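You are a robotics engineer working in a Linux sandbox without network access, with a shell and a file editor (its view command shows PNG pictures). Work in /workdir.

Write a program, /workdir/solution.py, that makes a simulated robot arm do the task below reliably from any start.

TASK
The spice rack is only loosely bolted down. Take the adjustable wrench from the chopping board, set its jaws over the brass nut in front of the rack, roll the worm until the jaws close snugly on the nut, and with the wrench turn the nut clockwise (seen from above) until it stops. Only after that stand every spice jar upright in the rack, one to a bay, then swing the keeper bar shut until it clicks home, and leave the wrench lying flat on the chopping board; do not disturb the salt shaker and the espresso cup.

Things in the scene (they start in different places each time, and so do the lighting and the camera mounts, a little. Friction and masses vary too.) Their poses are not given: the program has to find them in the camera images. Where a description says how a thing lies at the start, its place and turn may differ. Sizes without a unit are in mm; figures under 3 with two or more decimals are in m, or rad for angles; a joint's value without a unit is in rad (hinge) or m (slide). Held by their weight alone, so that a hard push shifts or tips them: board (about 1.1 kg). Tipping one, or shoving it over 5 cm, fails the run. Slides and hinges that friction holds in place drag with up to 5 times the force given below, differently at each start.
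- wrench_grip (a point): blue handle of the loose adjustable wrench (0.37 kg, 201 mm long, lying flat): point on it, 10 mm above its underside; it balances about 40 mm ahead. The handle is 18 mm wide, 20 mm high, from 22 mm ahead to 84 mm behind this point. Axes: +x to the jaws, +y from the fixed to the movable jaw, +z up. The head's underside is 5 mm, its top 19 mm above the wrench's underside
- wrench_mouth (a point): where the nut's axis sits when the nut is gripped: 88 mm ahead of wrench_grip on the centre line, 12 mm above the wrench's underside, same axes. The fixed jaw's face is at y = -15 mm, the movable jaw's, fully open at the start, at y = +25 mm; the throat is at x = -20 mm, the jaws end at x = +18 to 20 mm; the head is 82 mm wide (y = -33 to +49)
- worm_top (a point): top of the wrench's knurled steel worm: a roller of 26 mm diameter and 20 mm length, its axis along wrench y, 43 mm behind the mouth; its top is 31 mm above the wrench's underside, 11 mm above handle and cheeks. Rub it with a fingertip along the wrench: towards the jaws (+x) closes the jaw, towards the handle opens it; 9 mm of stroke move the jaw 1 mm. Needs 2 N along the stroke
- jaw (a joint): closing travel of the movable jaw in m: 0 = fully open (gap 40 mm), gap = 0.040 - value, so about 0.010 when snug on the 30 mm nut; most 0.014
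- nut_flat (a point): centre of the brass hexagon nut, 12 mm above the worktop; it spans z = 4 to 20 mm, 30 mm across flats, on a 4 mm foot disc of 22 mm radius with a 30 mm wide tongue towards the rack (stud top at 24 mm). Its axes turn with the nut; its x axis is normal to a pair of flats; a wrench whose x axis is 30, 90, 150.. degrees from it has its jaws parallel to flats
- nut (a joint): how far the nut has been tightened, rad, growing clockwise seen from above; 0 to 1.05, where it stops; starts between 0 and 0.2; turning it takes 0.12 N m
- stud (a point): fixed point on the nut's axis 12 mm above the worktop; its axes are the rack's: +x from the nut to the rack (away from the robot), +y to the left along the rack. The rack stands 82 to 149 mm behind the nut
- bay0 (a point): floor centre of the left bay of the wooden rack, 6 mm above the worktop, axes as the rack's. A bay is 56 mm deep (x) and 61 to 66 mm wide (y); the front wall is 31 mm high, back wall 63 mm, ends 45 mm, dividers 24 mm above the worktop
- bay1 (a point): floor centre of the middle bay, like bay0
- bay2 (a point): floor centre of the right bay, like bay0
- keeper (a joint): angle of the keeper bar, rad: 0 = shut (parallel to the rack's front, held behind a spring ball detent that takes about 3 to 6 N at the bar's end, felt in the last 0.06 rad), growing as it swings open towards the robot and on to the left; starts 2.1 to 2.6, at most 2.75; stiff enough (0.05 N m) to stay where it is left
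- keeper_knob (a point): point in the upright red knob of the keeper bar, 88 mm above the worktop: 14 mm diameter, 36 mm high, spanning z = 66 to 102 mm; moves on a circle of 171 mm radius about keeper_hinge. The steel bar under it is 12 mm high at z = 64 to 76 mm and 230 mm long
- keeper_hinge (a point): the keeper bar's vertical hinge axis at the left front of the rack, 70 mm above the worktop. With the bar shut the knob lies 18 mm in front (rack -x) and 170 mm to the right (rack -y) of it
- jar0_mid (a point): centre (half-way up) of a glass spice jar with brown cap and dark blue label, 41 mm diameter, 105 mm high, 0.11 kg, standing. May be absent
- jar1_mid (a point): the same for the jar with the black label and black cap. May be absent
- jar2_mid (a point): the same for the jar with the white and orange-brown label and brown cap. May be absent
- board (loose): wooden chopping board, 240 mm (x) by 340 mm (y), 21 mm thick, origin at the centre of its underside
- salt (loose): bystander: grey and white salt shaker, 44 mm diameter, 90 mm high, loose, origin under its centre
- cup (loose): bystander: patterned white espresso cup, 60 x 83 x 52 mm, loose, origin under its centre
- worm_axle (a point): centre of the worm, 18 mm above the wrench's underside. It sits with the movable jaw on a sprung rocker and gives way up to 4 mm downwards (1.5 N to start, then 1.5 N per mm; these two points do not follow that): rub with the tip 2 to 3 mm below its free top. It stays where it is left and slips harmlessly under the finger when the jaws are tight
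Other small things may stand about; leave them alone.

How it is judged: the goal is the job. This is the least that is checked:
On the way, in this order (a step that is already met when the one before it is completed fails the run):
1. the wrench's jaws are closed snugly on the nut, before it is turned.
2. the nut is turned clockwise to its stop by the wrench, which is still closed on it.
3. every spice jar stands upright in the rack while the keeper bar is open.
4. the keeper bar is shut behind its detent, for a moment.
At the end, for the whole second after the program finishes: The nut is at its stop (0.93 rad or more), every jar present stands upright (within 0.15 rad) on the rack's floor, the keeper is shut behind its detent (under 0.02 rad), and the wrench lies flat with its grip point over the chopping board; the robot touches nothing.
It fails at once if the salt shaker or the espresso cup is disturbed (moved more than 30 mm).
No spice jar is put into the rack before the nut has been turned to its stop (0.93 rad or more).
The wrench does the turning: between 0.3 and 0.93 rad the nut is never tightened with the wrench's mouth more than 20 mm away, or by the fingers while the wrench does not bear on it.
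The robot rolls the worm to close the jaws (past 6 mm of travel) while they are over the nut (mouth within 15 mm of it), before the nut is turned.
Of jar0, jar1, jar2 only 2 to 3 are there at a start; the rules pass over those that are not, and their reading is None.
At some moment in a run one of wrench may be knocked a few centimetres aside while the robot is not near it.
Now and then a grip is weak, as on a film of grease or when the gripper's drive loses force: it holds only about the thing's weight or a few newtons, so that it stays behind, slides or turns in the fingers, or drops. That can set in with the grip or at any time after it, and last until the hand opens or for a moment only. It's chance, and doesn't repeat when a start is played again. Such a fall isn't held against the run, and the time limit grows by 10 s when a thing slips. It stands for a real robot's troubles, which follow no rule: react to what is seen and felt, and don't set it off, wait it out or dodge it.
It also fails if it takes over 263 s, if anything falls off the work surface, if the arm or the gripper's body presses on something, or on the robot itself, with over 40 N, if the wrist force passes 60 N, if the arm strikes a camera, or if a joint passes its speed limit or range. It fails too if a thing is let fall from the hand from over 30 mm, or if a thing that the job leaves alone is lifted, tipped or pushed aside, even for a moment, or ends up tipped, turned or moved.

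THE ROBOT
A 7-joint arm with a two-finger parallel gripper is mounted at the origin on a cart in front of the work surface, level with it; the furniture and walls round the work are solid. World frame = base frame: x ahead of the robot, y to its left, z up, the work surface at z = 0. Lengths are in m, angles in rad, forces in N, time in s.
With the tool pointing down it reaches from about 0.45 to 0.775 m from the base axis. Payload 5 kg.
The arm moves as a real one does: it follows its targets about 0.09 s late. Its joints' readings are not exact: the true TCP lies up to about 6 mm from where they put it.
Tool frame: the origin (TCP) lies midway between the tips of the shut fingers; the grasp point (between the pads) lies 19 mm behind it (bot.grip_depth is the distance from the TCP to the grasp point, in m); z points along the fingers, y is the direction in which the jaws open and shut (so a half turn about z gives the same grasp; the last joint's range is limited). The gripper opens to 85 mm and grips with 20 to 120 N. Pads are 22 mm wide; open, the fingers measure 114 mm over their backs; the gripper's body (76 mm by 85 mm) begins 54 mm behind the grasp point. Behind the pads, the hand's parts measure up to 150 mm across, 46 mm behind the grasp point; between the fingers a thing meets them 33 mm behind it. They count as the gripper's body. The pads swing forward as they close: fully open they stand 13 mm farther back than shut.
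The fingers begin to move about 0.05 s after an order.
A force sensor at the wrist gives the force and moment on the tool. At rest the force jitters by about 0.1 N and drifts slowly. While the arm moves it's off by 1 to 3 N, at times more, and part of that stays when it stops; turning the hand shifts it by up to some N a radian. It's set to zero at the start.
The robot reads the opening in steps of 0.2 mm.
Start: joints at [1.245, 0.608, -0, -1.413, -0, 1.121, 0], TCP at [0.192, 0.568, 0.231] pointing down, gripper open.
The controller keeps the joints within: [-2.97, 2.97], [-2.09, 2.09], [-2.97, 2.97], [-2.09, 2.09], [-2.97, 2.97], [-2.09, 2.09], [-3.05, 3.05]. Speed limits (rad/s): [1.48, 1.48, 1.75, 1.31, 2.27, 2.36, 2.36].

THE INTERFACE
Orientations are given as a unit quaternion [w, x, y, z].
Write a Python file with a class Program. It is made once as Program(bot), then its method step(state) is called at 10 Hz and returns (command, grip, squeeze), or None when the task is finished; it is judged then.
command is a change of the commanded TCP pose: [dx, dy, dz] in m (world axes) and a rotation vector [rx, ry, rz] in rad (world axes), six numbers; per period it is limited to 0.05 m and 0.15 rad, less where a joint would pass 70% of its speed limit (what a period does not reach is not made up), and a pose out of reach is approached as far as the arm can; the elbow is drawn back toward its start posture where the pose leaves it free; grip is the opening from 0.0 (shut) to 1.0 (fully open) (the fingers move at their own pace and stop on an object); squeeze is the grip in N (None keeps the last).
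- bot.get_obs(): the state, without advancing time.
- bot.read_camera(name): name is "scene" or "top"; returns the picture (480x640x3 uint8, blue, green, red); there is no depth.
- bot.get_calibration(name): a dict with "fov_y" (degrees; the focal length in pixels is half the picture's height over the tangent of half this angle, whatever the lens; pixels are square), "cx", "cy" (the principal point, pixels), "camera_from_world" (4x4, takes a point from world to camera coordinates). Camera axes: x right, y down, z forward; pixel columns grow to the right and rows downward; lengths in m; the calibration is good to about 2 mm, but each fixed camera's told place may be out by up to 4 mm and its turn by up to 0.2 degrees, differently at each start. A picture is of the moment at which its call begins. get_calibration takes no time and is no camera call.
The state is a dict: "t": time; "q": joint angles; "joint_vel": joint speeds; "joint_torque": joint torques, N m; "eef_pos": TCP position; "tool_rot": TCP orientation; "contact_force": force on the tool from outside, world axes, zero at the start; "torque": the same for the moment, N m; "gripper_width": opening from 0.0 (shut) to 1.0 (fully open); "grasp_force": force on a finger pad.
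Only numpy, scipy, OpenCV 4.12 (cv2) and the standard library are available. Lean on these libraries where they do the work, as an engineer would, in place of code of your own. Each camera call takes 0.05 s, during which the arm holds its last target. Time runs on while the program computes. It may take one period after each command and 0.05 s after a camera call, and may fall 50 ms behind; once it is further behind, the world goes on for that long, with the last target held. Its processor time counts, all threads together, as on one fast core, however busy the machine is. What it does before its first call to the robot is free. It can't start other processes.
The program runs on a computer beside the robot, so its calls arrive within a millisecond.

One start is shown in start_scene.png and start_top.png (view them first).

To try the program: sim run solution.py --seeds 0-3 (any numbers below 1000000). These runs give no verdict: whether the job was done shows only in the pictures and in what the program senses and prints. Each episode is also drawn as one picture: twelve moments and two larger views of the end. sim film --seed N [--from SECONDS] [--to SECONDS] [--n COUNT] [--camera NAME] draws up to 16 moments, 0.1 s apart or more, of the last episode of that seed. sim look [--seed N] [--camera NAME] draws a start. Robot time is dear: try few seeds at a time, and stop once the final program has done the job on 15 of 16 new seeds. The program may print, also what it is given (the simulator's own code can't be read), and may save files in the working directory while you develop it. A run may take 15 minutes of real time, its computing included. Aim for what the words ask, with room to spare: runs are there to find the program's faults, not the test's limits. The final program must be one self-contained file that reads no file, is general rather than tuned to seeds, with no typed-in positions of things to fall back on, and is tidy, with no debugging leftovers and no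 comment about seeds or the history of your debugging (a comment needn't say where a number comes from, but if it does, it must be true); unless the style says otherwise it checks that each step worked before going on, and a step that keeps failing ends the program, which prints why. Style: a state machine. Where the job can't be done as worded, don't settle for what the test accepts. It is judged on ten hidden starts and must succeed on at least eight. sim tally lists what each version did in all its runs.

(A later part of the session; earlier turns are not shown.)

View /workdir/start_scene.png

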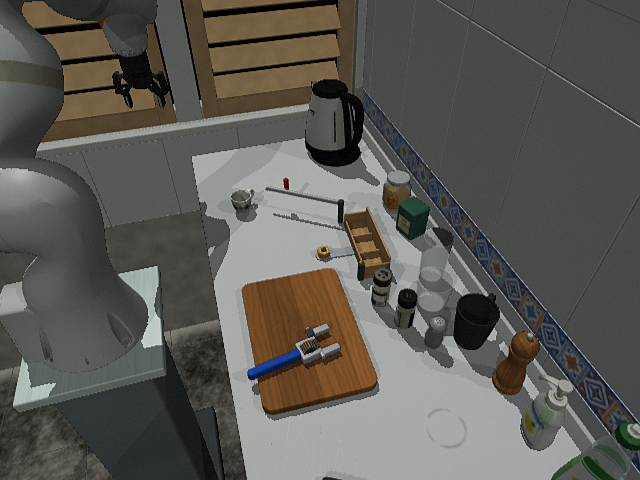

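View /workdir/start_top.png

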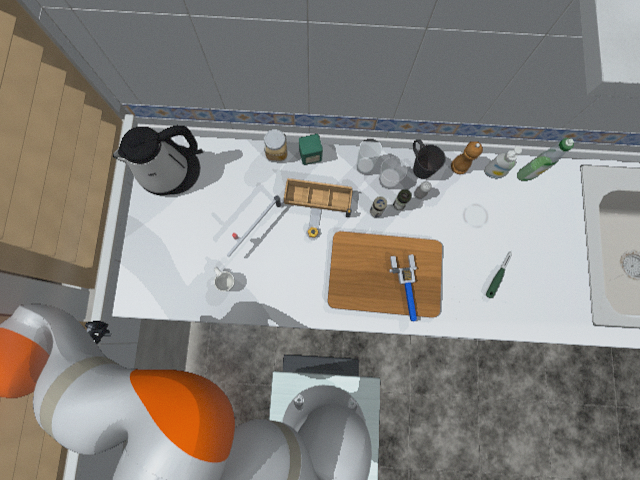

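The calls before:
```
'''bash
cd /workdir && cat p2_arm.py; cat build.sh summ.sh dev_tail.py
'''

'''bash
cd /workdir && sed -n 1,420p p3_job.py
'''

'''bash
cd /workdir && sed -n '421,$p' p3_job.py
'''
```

```text


# ---------------------------------------------------------------- planning

PLAN_STEP = .004
PLAN = mesh(*WORKSPACE, PLAN_STEP)          # the worktop as a grid
WRIST_HEIGHT = .30                          # above the TCP
WRIST_NEAREST = .422                        # to the base axis, with the elbow fully bent


def on_plan(values, xy):
    index = np.moveaxis((xy - PLAN[0, 0]) / PLAN_STEP, -1, 0)
    return ndimage.map_coordinates(values, index, order=1, mode="nearest")


def disc_centres(discs, poses):
    """Centres of a body's discs at each of many poses."""
    cos, sin = np.cos(poses[..., 2:]), np.sin(poses[..., 2:])
    x, y = discs[:, 0], discs[:, 1]
    return poses[..., None, :2] + np.stack([x * cos - y * sin, x * sin + y * cos], -1)


def wrist_radius(poses, lean):
    poses = np.asarray(poses)
    ahead = np.moveaxis(unit(poses[..., 2]), 0, -1)
    return np.linalg.norm(poses[..., :2] + WRIST_HEIGHT * np.sin(lean) * ahead, axis=-1)


def lean_for(*poses):
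    """The least lean of the hand that keeps the wrist far enough from the base at these poses."""
    leans = sorted(np.arange(-30, 31) / 100, key=abs)
    return max(leans, key=lambda lean: min(wrist_radius(poses, lean).min(), WRIST_NEAREST))


def plan_path(start, end, parts, nuisance, margin, lean=0.0):
    """A short smooth path of poses (x, y, yaw) for a body, its cost and whether it is free.

    Each of the body's parts is a set of discs and the plan's distances from what they must not touch;
    nuisance is what it costs to pass over each spot of the plan, margin the clearance aimed at.
    """
    s, k = np.linspace(0, 1, 48)[:, None], np.arange(5)
    bezier = comb(4, k) * s ** k * (1 - s) ** (4 - k)
    best = np.linspace(start, end, 5)
    spread = np.outer([0, 1, 1, 1, 0], [.08, .08, .5])
    random = np.random.default_rng(0)
    for shrink in .65 ** np.arange(7):
        controls = best + shrink * spread * random.standard_normal((150, 5, 3))
        controls[0] = best
        paths = bezier @ controls
        centres = [disc_centres(discs, paths) for discs, _ in parts]
        gap = np.min([(on_plan(room, c) - discs[:, 2]).min(-1) for c, (discs, room) in zip(centres, parts)], 0)
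        toll = (1 + 30 * np.maximum(1 - gap / margin, 0) ** 3 + on_plan(nuisance, centres[0]).mean(-1)
                + 3000 * np.maximum(WRIST_NEAREST - wrist_radius(paths, lean), 0)
                + 300 * np.maximum(WORKSPACE[0] + .09 - paths[..., 0], 0))
        stride = np.linalg.norm(np.diff(paths, axis=1) * (1, 1, .08), axis=-1)
        cost = (stride * (toll[:, 1:] + toll[:, :-1]) / 2).sum(1)
        i = cost.argmin()
        best = controls[i]
    return paths[i], cost[i], gap[i].min() > min(gap[i, 0], gap[i, -1], .005) - .002


# ---------------------------------------------------------------- the arm

DOWN = np.array([0, 0, -1.0])


def pointing_down(yaw, lean=0.0):
    """Tool orientation with its x axis at yaw; a positive lean brings the wrist ahead along it."""
    return Rotation.from_euler("ZYX", [yaw, lean, np.pi])


class Arm:
    """The commanded pose, and motions as generators that yield one command per period."""

    def __init__(self, state):
        self.state = state
        self.error = np.zeros(3)        # true TCP minus the one the joints give
        self.position = self.measured
        self.yaw, self.lean = bearing(self.rotation.apply([1, 0, 0])), 0.0
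        self.opening, self.squeeze = OPENING, 20.0

    @property
    def measured(self):
        return self.state["eef_pos"] + self.error

    @property
    def rotation(self):
        return Rotation.from_quat(np.roll(self.state["tool_rot"], -1))

    @property
    def pose(self):
        return np.append(self.position[:2], self.yaw)

    @property
    def force(self):
        return np.array(self.state["contact_force"])

    @property
    def moment(self):
        """The moment on the tool, in its own axes."""
        return self.rotation.inv().apply(self.state["torque"])

    @property
    def width(self):
        return self.state["gripper_width"] * OPENING

    @property
    def pinch(self):
        return self.state["grasp_force"]

    def correct(self, shift):
        """Take note that the TCP is really at shift from where it was thought to be."""
        self.error = self.error + shift
        self.position = self.position + shift

    def solids(self):
        tilt = Rotation.from_euler("y", self.lean)
        return [place(tilt.apply(s) + (0, 0, self.position[2]), self.pose) for s in hand_solids(self.width)]

    def alarm(self, limit, holding=False):
        """A test that fires once the moment has left its present value or, if holding, the grip has faded."""
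        rest, pinch, width, strikes = self.moment, self.pinch, self.width, 0

        def fired():
            nonlocal strikes
            change = np.linalg.norm(self.moment - rest)
            strikes = strikes + 1 if change > limit else 0
            faded = self.pinch < .7 * pinch or self.width < width - .005
            return strikes > 1 or change > 3 * limit or (holding and faded)

        return fired

    def command(self, position, yaw=None, lean=None):
        yaw = self.yaw if yaw is None else yaw
        lean = self.lean if lean is None else lean
        turn = pointing_down(yaw, lean) * pointing_down(self.yaw, self.lean).inv()
        change = np.append(position - self.position, turn.as_rotvec())
        self.position, self.yaw, self.lean = np.array(position, float), yaw, lean
        return change, self.opening / OPENING, self.squeeze

    def wait(self, periods):
        for _ in range(periods):
            yield self.command(self.position)

    def resting_force(self, periods=3):
        readings = []
        for _ in range(periods):
            yield from self.wait(1)
            readings.append(self.force)
        return np.mean(readings, 0)

    def fingers(self, opening, squeeze=None):
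        """Order an opening and wait until the fingers stand still."""
        self.opening, self.squeeze = opening, squeeze or self.squeeze
        yield from self.wait(1)
        for _ in range(15):
            before = self.width
            yield from self.wait(1)
            if abs(self.width - before) < .0005:
                return

    def follow(self, points, speed, halt=None):
        """Run smoothly through points (x, y, z, yaw, lean); False if halt() cut it short."""
        strides = np.diff(points, axis=0)
        lengths = np.linalg.norm(strides[:, :3], axis=1)
        clock = np.append(0, np.cumsum(np.hypot(lengths / speed, np.hypot(*strides[:, 3:].T) / 1.2) + 1e-6))
        periods = int(np.ceil(10 * max(1.5 * clock[-1], np.sqrt(lengths.sum() / .25))))
        for s in np.arange(1, periods + 1) / periods:
            point = [np.interp(s * s * (3 - 2 * s) * clock[-1], clock, column) for column in points.T]
            yield self.command(point[:3], *point[3:])
            if halt is not None and halt():
                yield self.command(self.measured)
                return False
        return True

    def move(self, position, yaw=None, lean=None, speed=.25, halt=None):
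        points = np.array([[*self.position, self.yaw, self.lean],
                           [*position, self.yaw if yaw is None else yaw, self.lean if lean is None else lean]])
        return (yield from self.follow(points, speed, halt))

    def to_height(self, z, speed=.25, halt=None):
        return (yield from self.move(lift(self.position, z), speed=speed, halt=halt))

    def trace(self, path, speed, halt=None):
        """Follow poses (x, y, yaw) at the present height and lean."""
        level = np.ones(len(path))
        points = np.c_[path[:, :2], level * self.position[2], path[:, 2], level * self.lean]
        return (yield from self.follow(points, speed, halt))

    def settle(self):
        """Let the arm catch up and make good what the controller dropped; False if out of reach."""
        for _ in range(3):
            yield from self.wait(3)
            shift = self.position - self.measured
            twist = (pointing_down(self.yaw, self.lean) * self.rotation.inv()).as_rotvec()
            if np.linalg.norm(shift) < .0005 and np.linalg.norm(twist) < .003:
                return True
            for _ in range(5):
                yield np.append(shift, twist) / 5, self.opening / OPENING, self.squeeze
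        return False

    def swing(self, position, yaw, lean=0.0):
        """Go round the robot's base to a pose; False if it is out of reach."""
        ends = [(np.hypot(*p[:2]), bearing(p), p[2], *turn)
                for p, turn in ((self.position, (self.yaw, self.lean)), (position, (yaw, lean)))]
        points = np.linspace(*ends, 30)
        points[:, :2] = points[:, :1] * unit(points[:, 1]).T
        yield from self.follow(points, .4)
        return (yield from self.settle())

    def probe(self, direction, distance, step, threshold):
        """Creep on until something resists, then ease off.  The arm is stiff, so steps are tiny.

        Gives the TCP's position at the contact, or None.
        """
        rest = self.force
        count = int(np.ceil(distance / step))
        for _ in range(count):
            yield self.command(self.position + direction * distance / count)
            if (rest - self.force) @ direction > threshold:
                contact = self.measured
                yield self.command(contact - direction * .0005)
                yield from self.wait(1)
                return contact
            rest += .1 * (self.force - rest)
        return None

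    def lower(self, stages, threshold=3.0):
        """Probe downwards in stages (down to this height, with this step); gives the contact's height.

        A contact counts only if it is felt a second time, as the force reading can jump.
        """
        yield from self.wait(2)
        for z, step in stages:
            while self.position[2] > z + .0001:
                if (yield from self.probe(DOWN, self.position[2] - z, step, threshold)) is not None:
                    yield from self.wait(1)
                    contact = yield from self.probe(DOWN, .0018, .0003, threshold)
                    if contact is not None:
                        return contact[2]
        return None
cd /workdir; cat p1_vision.py p2_arm.py p3_job.py > full.py; grep -v '# DEV$' full.py > solution.py; cat full.py dev_tail.py > dev.py
grep -v '   see\|   rub\|^ *[0-9.]* *[0-9. -]*\]$\\| s  \|drawn' $1 | cut -c1-190


import pickle, os
np.set_printoptions(suppress=True, linewidth=200, precision=4)
_P = Program
class _Bot:
    def __init__(s, bot, owner): s.b = bot; s.o = owner
    def __getattr__(s, n): return getattr(s.b, n)
    def read_camera(s, n):
        im = s.b.read_camera(n); s.o._pics.append((s.o._log[-1][0]['t'], n, im, s.b.get_calibration(n))); return im
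class Program(_P):
    def __init__(s, bot):
        s._log = []; s._pics = []; super().__init__(_Bot(bot, s))
    def step(s, st):
        a = s.arm
        s._log.append((st, None if a is None else (a.position, a.yaw, a.opening, a.error)))
        r = None
        try:
            r = super().step(st)
        finally:
            if r is None or st['t'] > 260:
                key = '%.5f' % s.bot.get_calibration('top')['camera_from_world'][0][3]
                pickle.dump((s._log, s._pics), open(f'/workdir/logs/{key}.pkl', 'wb')); print('log', key)
        return r
```

```text


# ---------------------------------------------------------------- the job

TRAVEL_HEIGHT = .15         # the fingertips clear the jars and the keeper
WRENCH_CARRY = .034         # the wrench's underside clears the board and the nut
PAD_CLEARANCE = .003        # of the fingertips over whatever the wrench lies on
OVER_WRENCH = .045          # the fingertips clear a wrench on the worktop
NUT_CENTRED = (.004, .005)  # the nut's axis from the mouth, clear of the throat and both open jaws
JAR_GRIP = .061             # the TCP over a held jar's base
JAR_OPENING = .062
WALL_CLEARING = .038        # a jar's base clears the rack's front wall
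GATE = .049                 # rack x at which a jar waits in front of its bay
MAX_SETBACKS = 5            # per state


class Setback(Exception):
    """A step did not work.  The machine goes on in the given state, or ends if there is none."""

    def __init__(self, why, state=None):
        super().__init__(why)
        self.state = state


class Program:
    """The state machine.  A state is a generator of commands that returns the next state."""

    def __init__(self, bot):
        self.bot = bot
        self.arm = None
        self.nut_tight = False
        self.pushes = []        # on the handle while the nut turns
        self.machine = self.run()

    def step(self, state):
        if self.arm is None:
            self.arm = Arm(state)
        self.arm.state = state
        return next(self.machine, None)

    def run(self):
        state, setbacks = self.survey, Counter()
        while state is not None:
            name = state.__name__
            print(f"{self.arm.state['t']:6.1f} s  {name}")
            try:
                state = yield from state()
            except Setback as setback:
                setbacks[name] += 1
                state = setback.state if setbacks[name] <= MAX_SETBACKS else None
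                print(f"          {'giving up' if state is None else 'setback'}: {setback}")

    # ------------------------------------------------------------ what is known of the scene

    def look(self):
        self.scene.update(self.bot.read_camera("scene"))

    def look_from_aside(self):
        """Take the arm out of both cameras' way and look."""
        yield from self.arm.to_height(max(TRAVEL_HEIGHT, self.arm.position[2]))
        yield from self.arm.swing(*self.lookout)
        self.top.update(self.bot.read_camera("top"))
        self.look()

    def hover(self, pose, z, lean=0.0):
        """Bring the empty hand over a pose, high enough to pass over everything on the way."""
        arm = self.arm
        yield from arm.to_height(max(TRAVEL_HEIGHT, arm.position[2]))
        if not (yield from arm.swing(lift(pose, TRAVEL_HEIGHT), pose[2], lean)):
            raise Setback(f"the arm cannot reach {pose[:2].round(3)}")
        yield from arm.to_height(z)

    def board_distance(self, xy):
        return box_distance(local(xy, self.board), *BOARD_PLAN)

    def nut_distance(self, xy):
        """Distance from the nut, its foot disc and the tongue."""
        return capsule_distance(local(xy, self.rack), [((0, 0), (0, 0), .022), ((0, 0), (.084, 0), .015)])

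    def bar_pose(self):
        return np.append(place(HINGE, self.rack), self.rack[2] - self.keeper)

    def bar_distance(self, xy):
        bar = self.bar_pose()
        return capsule_distance(xy, [(bar[:2], place(BAR_END, bar), .006)])

    def headroom(self, xy, without=None):
        """Distance from the tall things: the keeper's posts and the standing jars."""
        posts = [(p, p, .009) for p in place([HINGE, LATCH], self.rack)]
        jars = [(p, p, JAR_RADIUS) for name, p in self.jars.items() if name != without]
        return capsule_distance(xy, posts + jars)

    def room(self, xy, without=None):
        """Distance from the tall things, the rack and the cup."""
        return np.min([self.headroom(xy, without), np.linalg.norm(xy - self.cup, axis=-1) - CUP_RADIUS,
                       box_distance(local(xy, self.rack), .084, .148, -.103, .103)], 0)

    def on_nut(self, heading, nut=(0, 0)):
        """The wrench's pose that puts the nut's axis at this offset from the mouth."""
        return np.append(place(-np.add((MOUTH, 0), nut), (*self.rack[:2], heading)), heading)

    def sweep_clearance(self, last_heading, turn):
        """The least gap around handle and hand on a turn of the nut that ends at last_heading."""
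        poses = [self.on_nut(last_heading + a) for a in np.linspace(-.05, turn, 20)]
        poses.append(self.on_nut(last_heading + turn, NUT_CENTRED))
        handle = np.array([place([(x, 0) for x in np.linspace(-.084, -.03, 5)], pose) for pose in poses])
        hand = self.bar_distance(disc_centres(TALL_DISCS, np.array(poses))) - TALL_DISCS[:, 2]
        return min(np.minimum(self.room(handle), self.board_distance(handle)).min() - HANDLE_WIDTH / 2, hand.min())

    def support(self, wrench):
        """Height of the level surface under a wrench at this pose; None if it lies across something."""
        if self.board_distance(place((BALANCE, 0), wrench)) < -.008:
            return BOARD_TOP
        centres = disc_centres(WRENCH_DISCS, wrench)
        gaps = np.minimum(self.board_distance(centres), self.nut_distance(centres)) - WRENCH_DISCS[:, 2]
        return 0.0 if gaps.min() > 0 else None

    def tail_hidden(self, pose, z, raised=0.0):
        """Whether the hand, if raised so much, hides the end of the wrench's handle from the scene camera."""
        tail = self.scene.project(place([(-.093, 0, z + .01), (-.065, 0, z + .01)], pose))
        return self.scene.cover([s + (0, 0, raised) for s in self.arm.solids()], tail, grow=2).max() > .5

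    def see_wrench(self, pose, z):
        """The wrench's pose near the expected one, seen past the hand; None if it is not there."""
        self.look()
        seen, overlap = fit_handle(self.scene, pose, z, [*self.arm.solids(), place(BAR, self.bar_pose())])
        print('          see', ((seen - pose) * 1e3).round(1), round(overlap, 2))  # DEV
        return seen if overlap > .7 else None

    def view_wrench(self, pose, z):
        """See the lying wrench, first raising the empty hand if it is in the way."""
        raised = next((h for h in np.arange(0, .2, .02) if not self.tail_hidden(pose, z, h)), .2)
        yield from self.arm.to_height(self.arm.position[2] + raised)
        yield from self.arm.wait(1)
        return self.see_wrench(pose, z)

    # ------------------------------------------------------------ states: getting to know the scene

    def survey(self):
        arm = self.arm
        self.lookout = arm.position, arm.yaw
        yield from arm.wait(1)
        self.top, self.scene = (Camera(self.bot.get_calibration(name), self.bot.read_camera(name))
                                for name in ("top", "scene"))
        cameras = [self.top, self.scene]
        told = self.top.origin.copy()
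        board = find_board(self.top)
        rack = None if board is None else find_rack(*cameras, board)
        self.jars = find_jars(cameras, list(JAR_CAPS))
        wrench = find_wrench(*cameras)
        if rack is None or wrench is None or len(self.jars) < 2:
            raise Setback("the rack, the board, the wrench or the jars are not to be seen", self.survey)
        self.rack, phase = rack
        tie = self.top.origin - told
        self.board = board + tie
        self.wrench, self.wrench_z = wrench
        self.jar_names = list(self.jars)
        self.keeper = find_keeper(cameras, self.rack)
        if self.keeper is None:
            raise Setback("the keeper's knob is not to be seen")
        self.cup = find_cup(cameras, self.rack[:2])
        self.clutter = find_clutter(cameras, PLAN) * (self.room(PLAN) > .014) * (self.board_distance(PLAN) > 0)
        # Until the arm has been gauged, the best guess at the truth is midway between the cameras.
        arm.correct(tie / 2)

        # The jaws fit the nut every 60 degrees; the handle must stay clear of the cup and the board.
        turn = NUT_TRAVEL + min(phase, 0)
        stops = [self.rack[2] + a - NUT_TRAVEL for a in np.radians((30, 90, -30))]
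        self.stop_heading = max(stops, key=lambda h: min(self.sweep_clearance(h, turn), .015))
        self.heading = self.stop_heading + NUT_TRAVEL + phase
        print('          ', self.rack, round(phase, 3), 'h', round(self.heading, 2), self.board, self.wrench, self.jars, self.cup, [round(self.sweep_clearance(h, turn), 3) for h in stops])  # DEV
        if self.sweep_clearance(self.stop_heading, turn) < -.004:
            raise Setback("there is no room to swing the wrench between the cup and the board")
        return self.touch_worktop

    def touch_worktop(self):
        """Find the worktop's height for the arm, close to where the wrench will lie."""
        arm = self.arm
        spots = place(ring(.07, 24), self.rack)
        spots = spots[(np.hypot(*spots.T) > WRIST_NEAREST) & (self.room(spots) > .05)
                      & (self.board_distance(spots) > .025)]
        spot = min(spots, key=lambda p: np.linalg.norm(p - self.on_nut(self.heading)[:2]))
        arm.opening = 0
        yield from self.hover(np.append(spot, self.heading), .009)
        height = yield from arm.lower([(-.010, .0003)])
        if height is None:
            raise Setback("the worktop is not where it should be")
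        arm.correct(DOWN * height)
        return self.pick_wrench

    # ------------------------------------------------------------ states: handling the wrench

    def locate_wrench(self):
        yield from self.look_from_aside()
        wrench = find_wrench(self.top, self.scene)
        if wrench is None:
            raise Setback("the wrench is not to be seen", self.locate_wrench)
        self.wrench, self.wrench_z = wrench
        print('          ', wrench, self.support(self.wrench))  # DEV
        if self.nut_tight and self.wrench_put_away():
            return self.locate_jars
        return self.pick_wrench

    def wrench_put_away(self):
        return self.board_distance(place([(0, 0), (BALANCE, 0)], self.wrench)).max() < -.02

    def wrench_grasp(self, z):
        """Where along the handle to grip, how wide to open and how low to go, to miss the board's edge."""
        for along in (0, -.02, -.04, -.06):
            for opening in (.055, .036):
                fingers = place(mesh(-.014, .015, -1, 1.1, .007) * (1, opening / 2 + .018) + (along, 0), self.wrench)
                floor = BOARD_TOP if self.board_distance(fingers).min() < 0 else 0.0
                if floor < z + .009:
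                    return along, opening, max(floor, z) + PAD_CLEARANCE
        raise Setback("the wrench lies too close against the board to be gripped")

    def pick_wrench(self):
        arm = self.arm
        support = self.support(self.wrench)
        z = max(self.wrench_z - .003, 0) if support is None else support
        along, arm.opening, grip_z = self.wrench_grasp(z)
        lean = lean_for(np.append(place((along, 0), self.wrench), self.wrench[2]),
                        self.board if self.nut_tight else self.on_nut(self.heading, NUT_CENTRED))
        hand = np.append(place((along, 0), self.wrench), self.wrench[2])
        if np.linalg.norm(hand[:2] - arm.position[:2]) < .03:
            yield from arm.move(lift(hand, z + .055), hand[2], lean)
        else:
            yield from self.hover(hand, z + .055, lean)
        if support is not None:
            seen = yield from self.view_wrench(self.wrench, z)
            if seen is None or np.linalg.norm((seen - self.wrench) * (1, 1, .1)) > .012:
                raise Setback("the wrench is no longer where it was", self.locate_wrench)
            hand = np.append(place((along, 0), seen), seen[2])
        grip_z += .012 * abs(lean)
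        yield from arm.move(lift(hand, z + .035), hand[2])
        if not (yield from arm.to_height(grip_z, .06, arm.alarm(.3))):
            raise Setback("a finger met something beside the wrench", self.locate_wrench)
        self.slide, self.drop = -along, grip_z - z
        self.held_true, self.tilted = support is not None and along == 0, support is None and z > .003
        return self.lift_wrench

    def lift_wrench(self):
        """Close on the handle, raise the wrench and make sure that it hangs level."""
        arm = self.arm
        yield from arm.wait(1)
        yield from arm.fingers(0, 100)
        if not .012 < arm.width < .022:
            yield from arm.fingers(.045)
            raise Setback("the fingers missed the wrench's handle", self.locate_wrench)
        height = WRENCH_CARRY + self.drop + (.01 if self.tilted else 0)
        raised = yield from arm.to_height(height, .05, arm.alarm(np.inf, holding=True))
        yield from arm.wait(3)
        if not raised or not self.wrench_in_hand() or (self.held_true and self.seen_askew()):
            raise Setback("the wrench did not come up level", self.lay_wrench)
        return self.gauge_arm if self.held_true and not self.nut_tight else self.return_wrench

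    def wrench_in_hand(self):
        return self.arm.width > .010

    def held_pose(self):
        return np.append(place((self.slide, 0), self.arm.pose), self.arm.yaw)

    def seen_askew(self):
        return not self.tail_hidden(self.held_pose(), self.arm.position[2] - self.drop) and self.see_held() is None

    def see_held(self):
        """The middle of the held wrench's handle as the camera sees it; None if it is not level in the hand."""
        arm = self.arm
        seen = self.see_wrench(self.held_pose(), arm.position[2] - self.drop)
        if seen is None or abs(seen[2] - arm.yaw) > .04:
            return None
        return place((-.05, 0), seen)

    def carry_wrench(self, goal):
        """Carry the wrench low, round whatever stands in the way, until the hand is at goal."""
        arm = self.arm
        parts = [(WRENCH_DISCS + (self.slide, 0, 0), self.room(PLAN)), (TALL_DISCS, self.bar_distance(PLAN))]
        path, _, free = plan_path(arm.pose, goal, parts, 3 * self.clutter, .02, arm.lean)
        if not free:
            raise Setback("there is no free way for the wrench", self.lay_wrench)
        arrived = yield from arm.trace(path, .18, arm.alarm(.11, holding=True))
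        if not arrived or not (yield from arm.settle()):
            raise Setback("the wrench slipped or caught on the way", self.lay_wrench)

    def gauge_arm(self):
        """Look at the held wrench at two headings: that tells the arm's error from the wrench's place in the hand."""
        arm = self.arm
        over_nut = self.on_nut(self.heading, NUT_CENTRED)
        offsets = mesh(-.08, .081, -.08, .081, .01).reshape(-1, 2)
        turned = over_nut + lift(offsets, .9 if self.heading < 1 else -.9)
        gap = (self.room(disc_centres(WRENCH_DISCS, turned)) - WRENCH_DISCS[:, 2]).min(1)
        merit = np.minimum(gap, .03) - .1 * np.hypot(*offsets.T) - (wrist_radius(turned, arm.lean) < WRIST_NEAREST)
        aside = turned[merit.argmax()]
        design, seen = [], []
        for goal in (aside, over_nut):
            yield from self.carry_wrench(goal)
            middle = self.see_held()
            if middle is None:
                raise Setback("the wrench has turned in the fingers", self.lay_wrench)
            design.append(np.c_[np.eye(2), unit(arm.yaw)])
            seen.append(middle - place((-.05, 0), arm.pose))
        fit, misfit = np.linalg.lstsq(np.vstack(design), np.concatenate(seen), rcond=None)[:2]
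        print('          fit', fit * 1e3, misfit ** .5 * 1e3, (arm.error + lift(fit, 0)) * 1e3)  # DEV
        if misfit[0] > .003 ** 2 or np.abs(fit).max() > .02:
            raise Setback("the wrench has shifted in the fingers", self.lay_wrench)
        arm.correct(lift(fit, 0))
        self.slide = fit[2]
        return self.seat_wrench

    def seat_wrench(self):
        """Lower the open jaws over the nut, then feel for the throat and the fixed jaw."""
        arm = self.arm
        ahead, left = (lift(unit(self.heading + a), 0) for a in (0, np.pi / 2))
        hand = place((-self.slide, 0), self.on_nut(self.heading, NUT_CENTRED))
        alarm = arm.alarm(.15, holding=True)
        steady = ((yield from arm.move(lift(hand, arm.position[2]), speed=.05, halt=alarm))
                  and (yield from arm.to_height(.019 + self.drop, .05, alarm)))
        height = None
        if steady:
            height = yield from arm.lower([(self.drop + z, step) for z, step in
                                           ((.011, .001), (.003, .002), (-.003, .0003))])
        print('          down', height)  # DEV
        if height is None or height > self.drop + .010:
            raise Setback("the jaws did not go down over the nut", self.back_off_nut)
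        yield from arm.to_height(height + .001)
        for direction, back in ((ahead, .0005), (left, .0002)):
            p0 = arm.position  # DEV
            yield from arm.move(arm.position + .002 * direction)
            contact = yield from arm.probe(direction, .011, .0004, 2.0)
            if contact is None:
                raise Setback("the nut is not to be felt between the jaws", self.back_off_nut)
            print('          felt', (contact - p0) @ direction * 1e3)  # DEV
            yield from arm.move(contact - back * direction)
        yield from arm.to_height(height + .0004)
        yield from arm.fingers(.032)
        yield from arm.to_height(OVER_WRENCH)
        if not (yield from self.check_on_nut(self.heading, .12)):
            raise Setback("the wrench does not lie squarely on the nut", self.locate_wrench)
        return self.close_jaws

    def check_on_nut(self, heading, tolerance):
        """Look whether the wrench lies round the nut at about this heading, and note its pose."""
        seen = yield from self.view_wrench(self.on_nut(heading), 0)
        if seen is None:
            return False
        self.wrench, self.wrench_z = seen, 0.0
        return np.linalg.norm(local(self.rack[:2], seen) - (MOUTH, 0)) < .011 and abs(seen[2] - heading) < tolerance

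    def back_off_nut(self):
        """Take the wrench clear of the nut after a failed seating, so that it can be gripped afresh."""
        arm = self.arm
        yield from arm.to_height(WRENCH_CARRY + self.drop, .05)
        yield from arm.wait(3)
        if not self.wrench_in_hand() or self.seen_askew():
            return self.lay_wrench
        return self.return_wrench

    def return_wrench(self):
        heading = np.clip(self.arm.yaw, -1.0, 1.0)
        goal = np.append(self.board[:2] - (self.slide + .01) * unit(heading), heading)
        goal[:2] *= max(1, (WRIST_NEAREST + .01) / wrist_radius(goal, self.arm.lean))
        yield from self.carry_wrench(goal)
        return self.lay_wrench

    def lay_wrench(self):
        """Set the wrench down where it is; if it hangs askew, an eased grip lets it turn flat."""
        arm = self.arm
        pose = self.held_pose()
        support = self.support(pose)
        if self.wrench_in_hand():
            flat = self.drop + (support or 0)
            height = yield from arm.lower([(flat - .002, .0005)])
            if height is not None and height > flat + .003:
                yield from arm.fingers(HANDLE_WIDTH - .0005)
                print('          eased', height - flat, arm.width, arm.pinch)  # DEV
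                yield from arm.probe(DOWN, arm.position[2] - flat, .001, 12.0)
                print('          laid', arm.position[2] - flat)  # DEV
        yield from arm.fingers(.036)
        yield from arm.to_height(BOARD_TOP + .055)
        seen = None if support is None else (yield from self.view_wrench(pose, support))
        if seen is None or self.support(seen) != support:
            return self.locate_wrench
        self.wrench = seen
        if self.nut_tight and self.wrench_put_away():
            return self.choose_jar
        return self.pick_wrench

    # ------------------------------------------------------------ states: the worm and the nut

    def rub_worm(self, x0, x1):
        """One stroke over the worm from x0 to x1 ahead of its top.  Gives the drag and the pressure felt."""
        arm = self.arm
        start, end = (place((WORM + x, 0), self.wrench) for x in (x0, x1))
        lean = lean_for(np.append(start, self.wrench[2]), np.append(end, self.wrench[2]))
        clear, pressed = WORM_TOP + .003 + .012 * abs(lean), WORM_TOP - .0025
        yield from arm.move(lift(start, max(arm.position[2], clear)), self.wrench[2], lean)
        yield from arm.to_height(clear)
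        rest = yield from arm.resting_force(2)
        yield from arm.to_height(pressed)
        yield from arm.wait(1)
        felt = []
        for point in np.linspace(start, end, 7)[1:]:
            yield arm.command(lift(point, pressed))
            felt.append(arm.force - rest)
        print('          rub', (np.array(felt)[:, :2] @ unit(arm.yaw)).round(1), np.array(felt)[:, 2].round(1))  # DEV
        yield from arm.to_height(clear)
        felt = np.mean(felt[2:5], 0)
        return abs(felt[:2] @ unit(arm.yaw)), felt[2]

    def close_jaws(self):
        """Roll the worm until it stops turning, when the finger drags over it far harder."""
        self.arm.opening, self.arm.squeeze = 0, 40
        yield from self.arm.wait(2)
        drags = []
        for _ in range(10):
            drag, pressure = yield from self.rub_worm(-.008, .014)
            if pressure < 1.5 or not (yield from self.check_on_nut(self.heading, .2)):
                raise Setback("the finger is not rubbing the worm of a seated wrench", self.locate_wrench)
            drags.append(drag)
            if len(drags) >= 5 and min(drags[-2:]) > np.median(drags[:3]) + 1.5:
```

```text
                return self.turn_nut
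        raise Setback("the jaws do not come tight on the nut")

    def turn_nut(self):
        """Push the handle round between loose fingers, which leaves the nut to fix the centre."""
        arm = self.arm
        heading = self.wrench[2]
        grip = local(self.wrench[:2], (*self.rack[:2], heading))
        play = .004

        def hand(angle):
            return np.append(place(grip + (0, play), (*self.rack[:2], angle)), angle)

        lean = lean_for(*map(hand, np.linspace(heading, self.stop_heading, 5)))
        z = .005 + .012 * abs(lean)
        yield from arm.to_height(OVER_WRENCH)
        arm.opening = .032
        yield from arm.move(lift(self.wrench, OVER_WRENCH), heading, lean)
        if not (yield from arm.to_height(z, .08, arm.alarm(.3))):
            raise Setback("a finger met the wrench's handle from above")
        yield from arm.fingers(HANDLE_WIDTH + 2 * play)
        rest = yield from arm.resting_force(2)
        yield from arm.move(lift(hand(heading), z), speed=.02)
        pushes, stopped = self.pushes, False
        while not stopped and heading > self.stop_heading - .2:
            near_stop = heading < self.stop_heading + .10
            heading -= .008 if near_stop else .02
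            yield arm.command(lift(hand(heading), z), heading)
            pushes.append(-local(arm.force - rest, (0, 0, heading))[1])
            stopped = pushes[-1] > 22 or (near_stop and min(pushes[-2:]) > np.median(pushes[-25:]) + 2.5)
        print('          stop', round(heading - self.stop_heading, 3), np.median(pushes).round(1), np.round(pushes[-8:], 1))  # DEV
        yield from arm.move(lift(hand(heading + .05), z), heading + .05)
        yield from arm.fingers(.032)
        yield from arm.to_height(OVER_WRENCH)
        if not (yield from self.check_on_nut(heading + .05, .2)):
            raise Setback("the wrench has come off the nut")
        beyond = self.stop_heading - self.wrench[2]
        if beyond > .1:
            raise Setback("the wrench has slipped round the nut")
        if not stopped or beyond < -.05:
            raise Setback("the nut has not been brought to its stop", self.turn_nut)
        self.nut_tight = True
        return self.free_wrench

    def free_wrench(self):
        """Roll the worm back until the jaws let go of the nut, and take hold of the handle again."""
        arm = self.arm
        arm.opening = 0
        yield from arm.wait(2)
        seated = self.wrench
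        for _ in range(4):
            yield from self.rub_worm(.003, -.003)
            seen = yield from self.view_wrench(self.wrench, 0)
            if seen is None:
                raise Setback("the wrench has moved off the nut", self.locate_wrench)
            self.wrench = seen
            if local(self.wrench, seated)[0] < -.002:       # it follows the finger, so it is loose
                break
        hand = self.wrench
        lean = lean_for(hand)
        yield from arm.to_height(OVER_WRENCH)
        arm.opening = .034
        yield from arm.move(lift(hand, OVER_WRENCH), hand[2], lean)
        self.slide, self.drop = 0.0, PAD_CLEARANCE + .012 * abs(lean)
        self.held_true, self.tilted = True, False
        if not (yield from arm.to_height(self.drop, .08, arm.alarm(.3))):
            raise Setback("a finger met the wrench's handle from above", self.locate_wrench)
        return self.lift_wrench

    # ------------------------------------------------------------ states: the jars

    def bay_of(self, xy):
        """The bay in which a jar at xy stands, or None."""
        near = np.flatnonzero((np.abs(local(xy, self.rack) - BAYS) < (.014, .02)).all(1))
        return near[0] if len(near) else None

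    def jar_in_hand(self):
        return abs(self.arm.width - 2 * JAR_RADIUS) < .005

    def floor_at(self, xy):
        return BOARD_TOP if self.board_distance(xy) < 0 else 0.0

    def racked_jars(self):
        """The jars that stand upright in a bay in the latest pictures."""
        bays = place(BAYS[:, None, None] + mesh(-.012, .013, -.016, .017, .002), self.rack)
        return find_jars([self.top, self.scene], self.jar_names, BAY_FLOOR, bays)

    def locate_jars(self):
        yield from self.look_from_aside()
        self.jars = self.racked_jars()
        for floor in (0, BOARD_TOP):
            missing = [name for name in self.jar_names if name not in self.jars]
            if missing:
                self.jars.update(find_jars([self.top, self.scene], missing, floor))
        print('          ', {n: local(p, self.rack) for n, p in self.jars.items()})  # DEV
        missing = [name for name in self.jar_names if name not in self.jars]
        if missing:
            raise Setback(f"the {missing[0]} is not standing anywhere")
        if all(self.bay_of(xy) is not None for xy in self.jars.values()):
            return self.shut_keeper
        return self.choose_jar

    def choose_jar(self):
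        """Take the jar with the freest grasp and way next, to the farthest empty bay."""
        taken = {name: self.bay_of(xy) for name, xy in self.jars.items()}
        loose = [name for name, bay in taken.items() if bay is None]
        if not loose:
            return self.locate_jars
        self.bay = [bay for bay in range(len(BAYS)) if bay not in taken.values()][-len(loose)]
        gate = place((GATE, BAYS[self.bay, 1]), self.rack)
        low_things = np.minimum(self.board_distance(PLAN), np.linalg.norm(PLAN - self.rack[:2], axis=-1) - .018)
        clutter = ndimage.gaussian_filter(self.clutter, 2)
        nuisance = 30 * clutter + 4 * (low_things < JAR_RADIUS + .005)
        wrench = [(p, p, r) for p, r in zip(disc_centres(WRENCH_DISCS, self.wrench), WRENCH_DISCS[:, 2])]
        yaws = np.radians(np.arange(-90, 90, 5))
        fingers = np.array([(x, side * (JAR_OPENING / 2 + y), 0)
                            for x in (-.011, .011) for y in (.002, .018) for side in (-1, 1)])
        options = []
        for name in loose:
            yield from self.arm.wait(1)
            tips = disc_centres(fingers, np.c_[np.tile(self.jars[name], (len(yaws), 1)), yaws])
            crowding = (3 * (np.maximum(.025 - self.headroom(tips, name), 0) / .025) ** 2
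                        + on_plan(clutter, tips)).sum(1) + .05 * np.abs(yaws)
            yaw = yaws[crowding.argmin()]
            room = np.min([self.room(PLAN, name), self.bar_distance(PLAN), capsule_distance(PLAN, wrench)], 0)
            parts = [(JAR_DISC, room), (FINGER_DISCS, self.headroom(PLAN, name))]
            path, cost, free = plan_path((*self.jars[name], yaw), (*gate, self.rack[2]), parts, nuisance, .013)
            print('          ', name, round(yaw, 2), crowding.min().round(2), round(cost, 2), free)  # DEV
            if not free:
                height = JAR_HEIGHT + .015
            elif on_plan(low_things, path[:, :2]).min() < JAR_RADIUS + .004:
                height = BOARD_TOP + .010
            else:
                height = .010
            options.append((cost + crowding.min() + 10 * height, name, path, height))
        _, self.jar, self.jar_path, self.jar_carry = min(options, key=lambda option: option[0])
        return self.pick_jar

    def pick_jar(self):
        arm = self.arm
        floor = self.floor_at(self.jars[self.jar])
        arm.opening = JAR_OPENING
        yield from self.hover(self.jar_path[0], floor + JAR_HEIGHT + .012)
        if not (yield from arm.to_height(floor + JAR_GRIP, .07, arm.alarm(.2))):
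            raise Setback("a finger met something beside the jar", self.locate_jars)
        return self.lift_jar

    def lift_jar(self):
        """Grip the jar deep between the fingers and feel that its weight comes along."""
        arm = self.arm
        low = arm.position[2]
        yield from arm.wait(2)
        empty = yield from arm.resting_force(5)
        yield from arm.fingers(0, 20)
        if not self.jar_in_hand():
            yield from arm.fingers(JAR_OPENING)
            raise Setback("the fingers missed the jar", self.locate_jars)
        slipping = arm.alarm(np.inf, holding=True)
        yield from arm.to_height(low + .010, .04)
        yield from arm.wait(2)
        weight = (empty - (yield from arm.resting_force(5)))[2]
        print('          weight', round(weight, 2))  # DEV
        if weight < .4 or slipping():
            yield from arm.lower([(low, .001)])
            yield from arm.fingers(JAR_OPENING)
            yield from arm.to_height(low)
            raise Setback("the jar did not come along firmly", self.lift_jar)
        return self.carry_jar

    def carry_jar(self):
        """Carry the jar low, between a leading and a trailing finger, to the front of its bay."""
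        arm = self.arm
        alarm = arm.alarm(.09, holding=True)
        if not (yield from arm.to_height(JAR_GRIP + self.jar_carry, .06, alarm)):
            raise Setback("the jar slipped", self.set_jar_down)
        if not (yield from arm.trace(self.jar_path, .11, alarm)):
            # A jar that has trailed on the worktop leans; going back a little rights it.
            behind = self.jar_path[:np.linalg.norm(self.jar_path[:, :2] - arm.position[:2], axis=1).argmin() + 1]
            back = behind[np.abs(np.linalg.norm(behind[:, :2] - arm.position[:2], axis=1) - .012).argmin()]
            yield from arm.move(lift(back, arm.position[2]), speed=.04)
            raise Setback("the jar slipped or caught on the way", self.set_jar_down)
        return self.cross_wall

    def cross_wall(self):
        """Turn the fingers clear of the neighbouring bays and lift the jar over the rack's front wall."""
        arm = self.arm
        alarm = arm.alarm(.09, holding=True)
        gate = lift(arm.position, JAR_GRIP + WALL_CLEARING)
        bay = lift(place(BAYS[self.bay], self.rack), gate[2])
        if not ((yield from arm.move(arm.position, self.rack[2] + np.pi / 2, halt=alarm))
                and (yield from arm.settle()) and (yield from arm.move(gate, speed=.08, halt=alarm))):
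            raise Setback("the jar slipped in front of the rack", self.set_jar_down)
        if not (yield from arm.move(gate + .35 * (bay - gate), speed=.03, halt=alarm)):
            yield from arm.move(gate, speed=.04)
            raise Setback("the jar caught on the rack's wall", self.set_jar_down)
        yield from arm.move(bay, speed=.07)
        return self.stand_jar

    def stand_jar(self):
        arm = self.arm
        floor = JAR_GRIP + BAY_FLOOR
        height = None
        yield from arm.wait(1)
        if self.jar_in_hand():
            height = yield from arm.lower([(floor + .003, .0015), (floor - .003, .0004)], 2.0)
        print('          floor', height and height - floor, arm.width)  # DEV
        yield from arm.fingers(.056)
        self.jars[self.jar] = arm.position[:2]
        yield from arm.to_height(TRAVEL_HEIGHT)
        if height is None or abs(height - floor) > .004:
            raise Setback("the jar was not felt to meet the bay's floor", self.locate_jars)
        return self.choose_jar

    def set_jar_down(self):
        arm = self.arm
        yield from arm.wait(2)
        if self.jar_in_hand():
            yield from arm.lower([(self.floor_at(arm.position) + JAR_GRIP, .001)])
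        yield from arm.fingers(JAR_OPENING)
        return self.locate_jars

    # ------------------------------------------------------------ states: the keeper and the last look

    def shut_keeper(self):
        """Push the knob round with the back of the shut fingers, on through the detent to the stop."""
        arm = self.arm
        angle = find_keeper([self.top, self.scene], self.rack)
        if angle is None:
            raise Setback("the keeper's knob is not to be seen", self.locate_jars)
        hinge = place(HINGE, self.rack)
        behind_knob = KNOB - (.007 + .0135, 0)

        def hand(a):
            return np.append(place(behind_knob, (*hinge, self.rack[2] - a)), self.rack[2] + np.pi / 2 - a)

        arc = np.array([hand(a) for a in np.linspace(max(angle, .1) + .09, .13, 40)])
        lean = min(lean_for(*arc), 0) or lean_for(*arc)
        arm.opening, arm.squeeze = 0, 60
        yield from self.hover(arc[0], .083, lean)
        rest = yield from arm.resting_force(2)
        if not (yield from arm.trace(arc, .14, lambda: np.linalg.norm(arm.force - rest) > 12)):
            raise Setback("the keeper bar met something", self.locate_jars)
        yield from arm.settle()
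        rest = yield from arm.resting_force(2)
        log = []  # DEV
        for a in np.arange(.13, -.09, -.004):
            yield arm.command(lift(hand(a), arm.position[2]), hand(a)[2])
            log.append((rest - arm.force)[:2] @ unit(self.rack[2]))  # DEV
            if (rest - arm.force)[:2] @ unit(self.rack[2]) > 16:
                break
        else:
            a = None
        print('          keeper', angle, a, np.round(log, 1))  # DEV
        yield from arm.move(lift(hand(.08), arm.position[2]))
        if a is None:
            raise Setback("the keeper's stop was not felt", self.locate_jars)
        return self.inspect

    def inspect(self):
        yield from self.look_from_aside()
        cameras = [self.top, self.scene]
        angle = find_keeper(cameras, self.rack)
        wrench = find_wrench(*cameras)
        print('          ', angle, wrench)  # DEV
        if angle is None or angle > .025:
            raise Setback("the keeper is not shut", self.shut_keeper)
        self.keeper = angle
        if len(self.racked_jars()) < len(self.jar_names):
            raise Setback("a jar no longer stands in its bay")
        if wrench is not None:
            self.wrench, self.wrench_z = wrench
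        if wrench is None or not self.wrench_put_away():
            raise Setback("the wrench is not on the board", self.locate_wrench)
        print("          done: nut tight, jars racked, keeper shut, wrench on the board")
        return None
```

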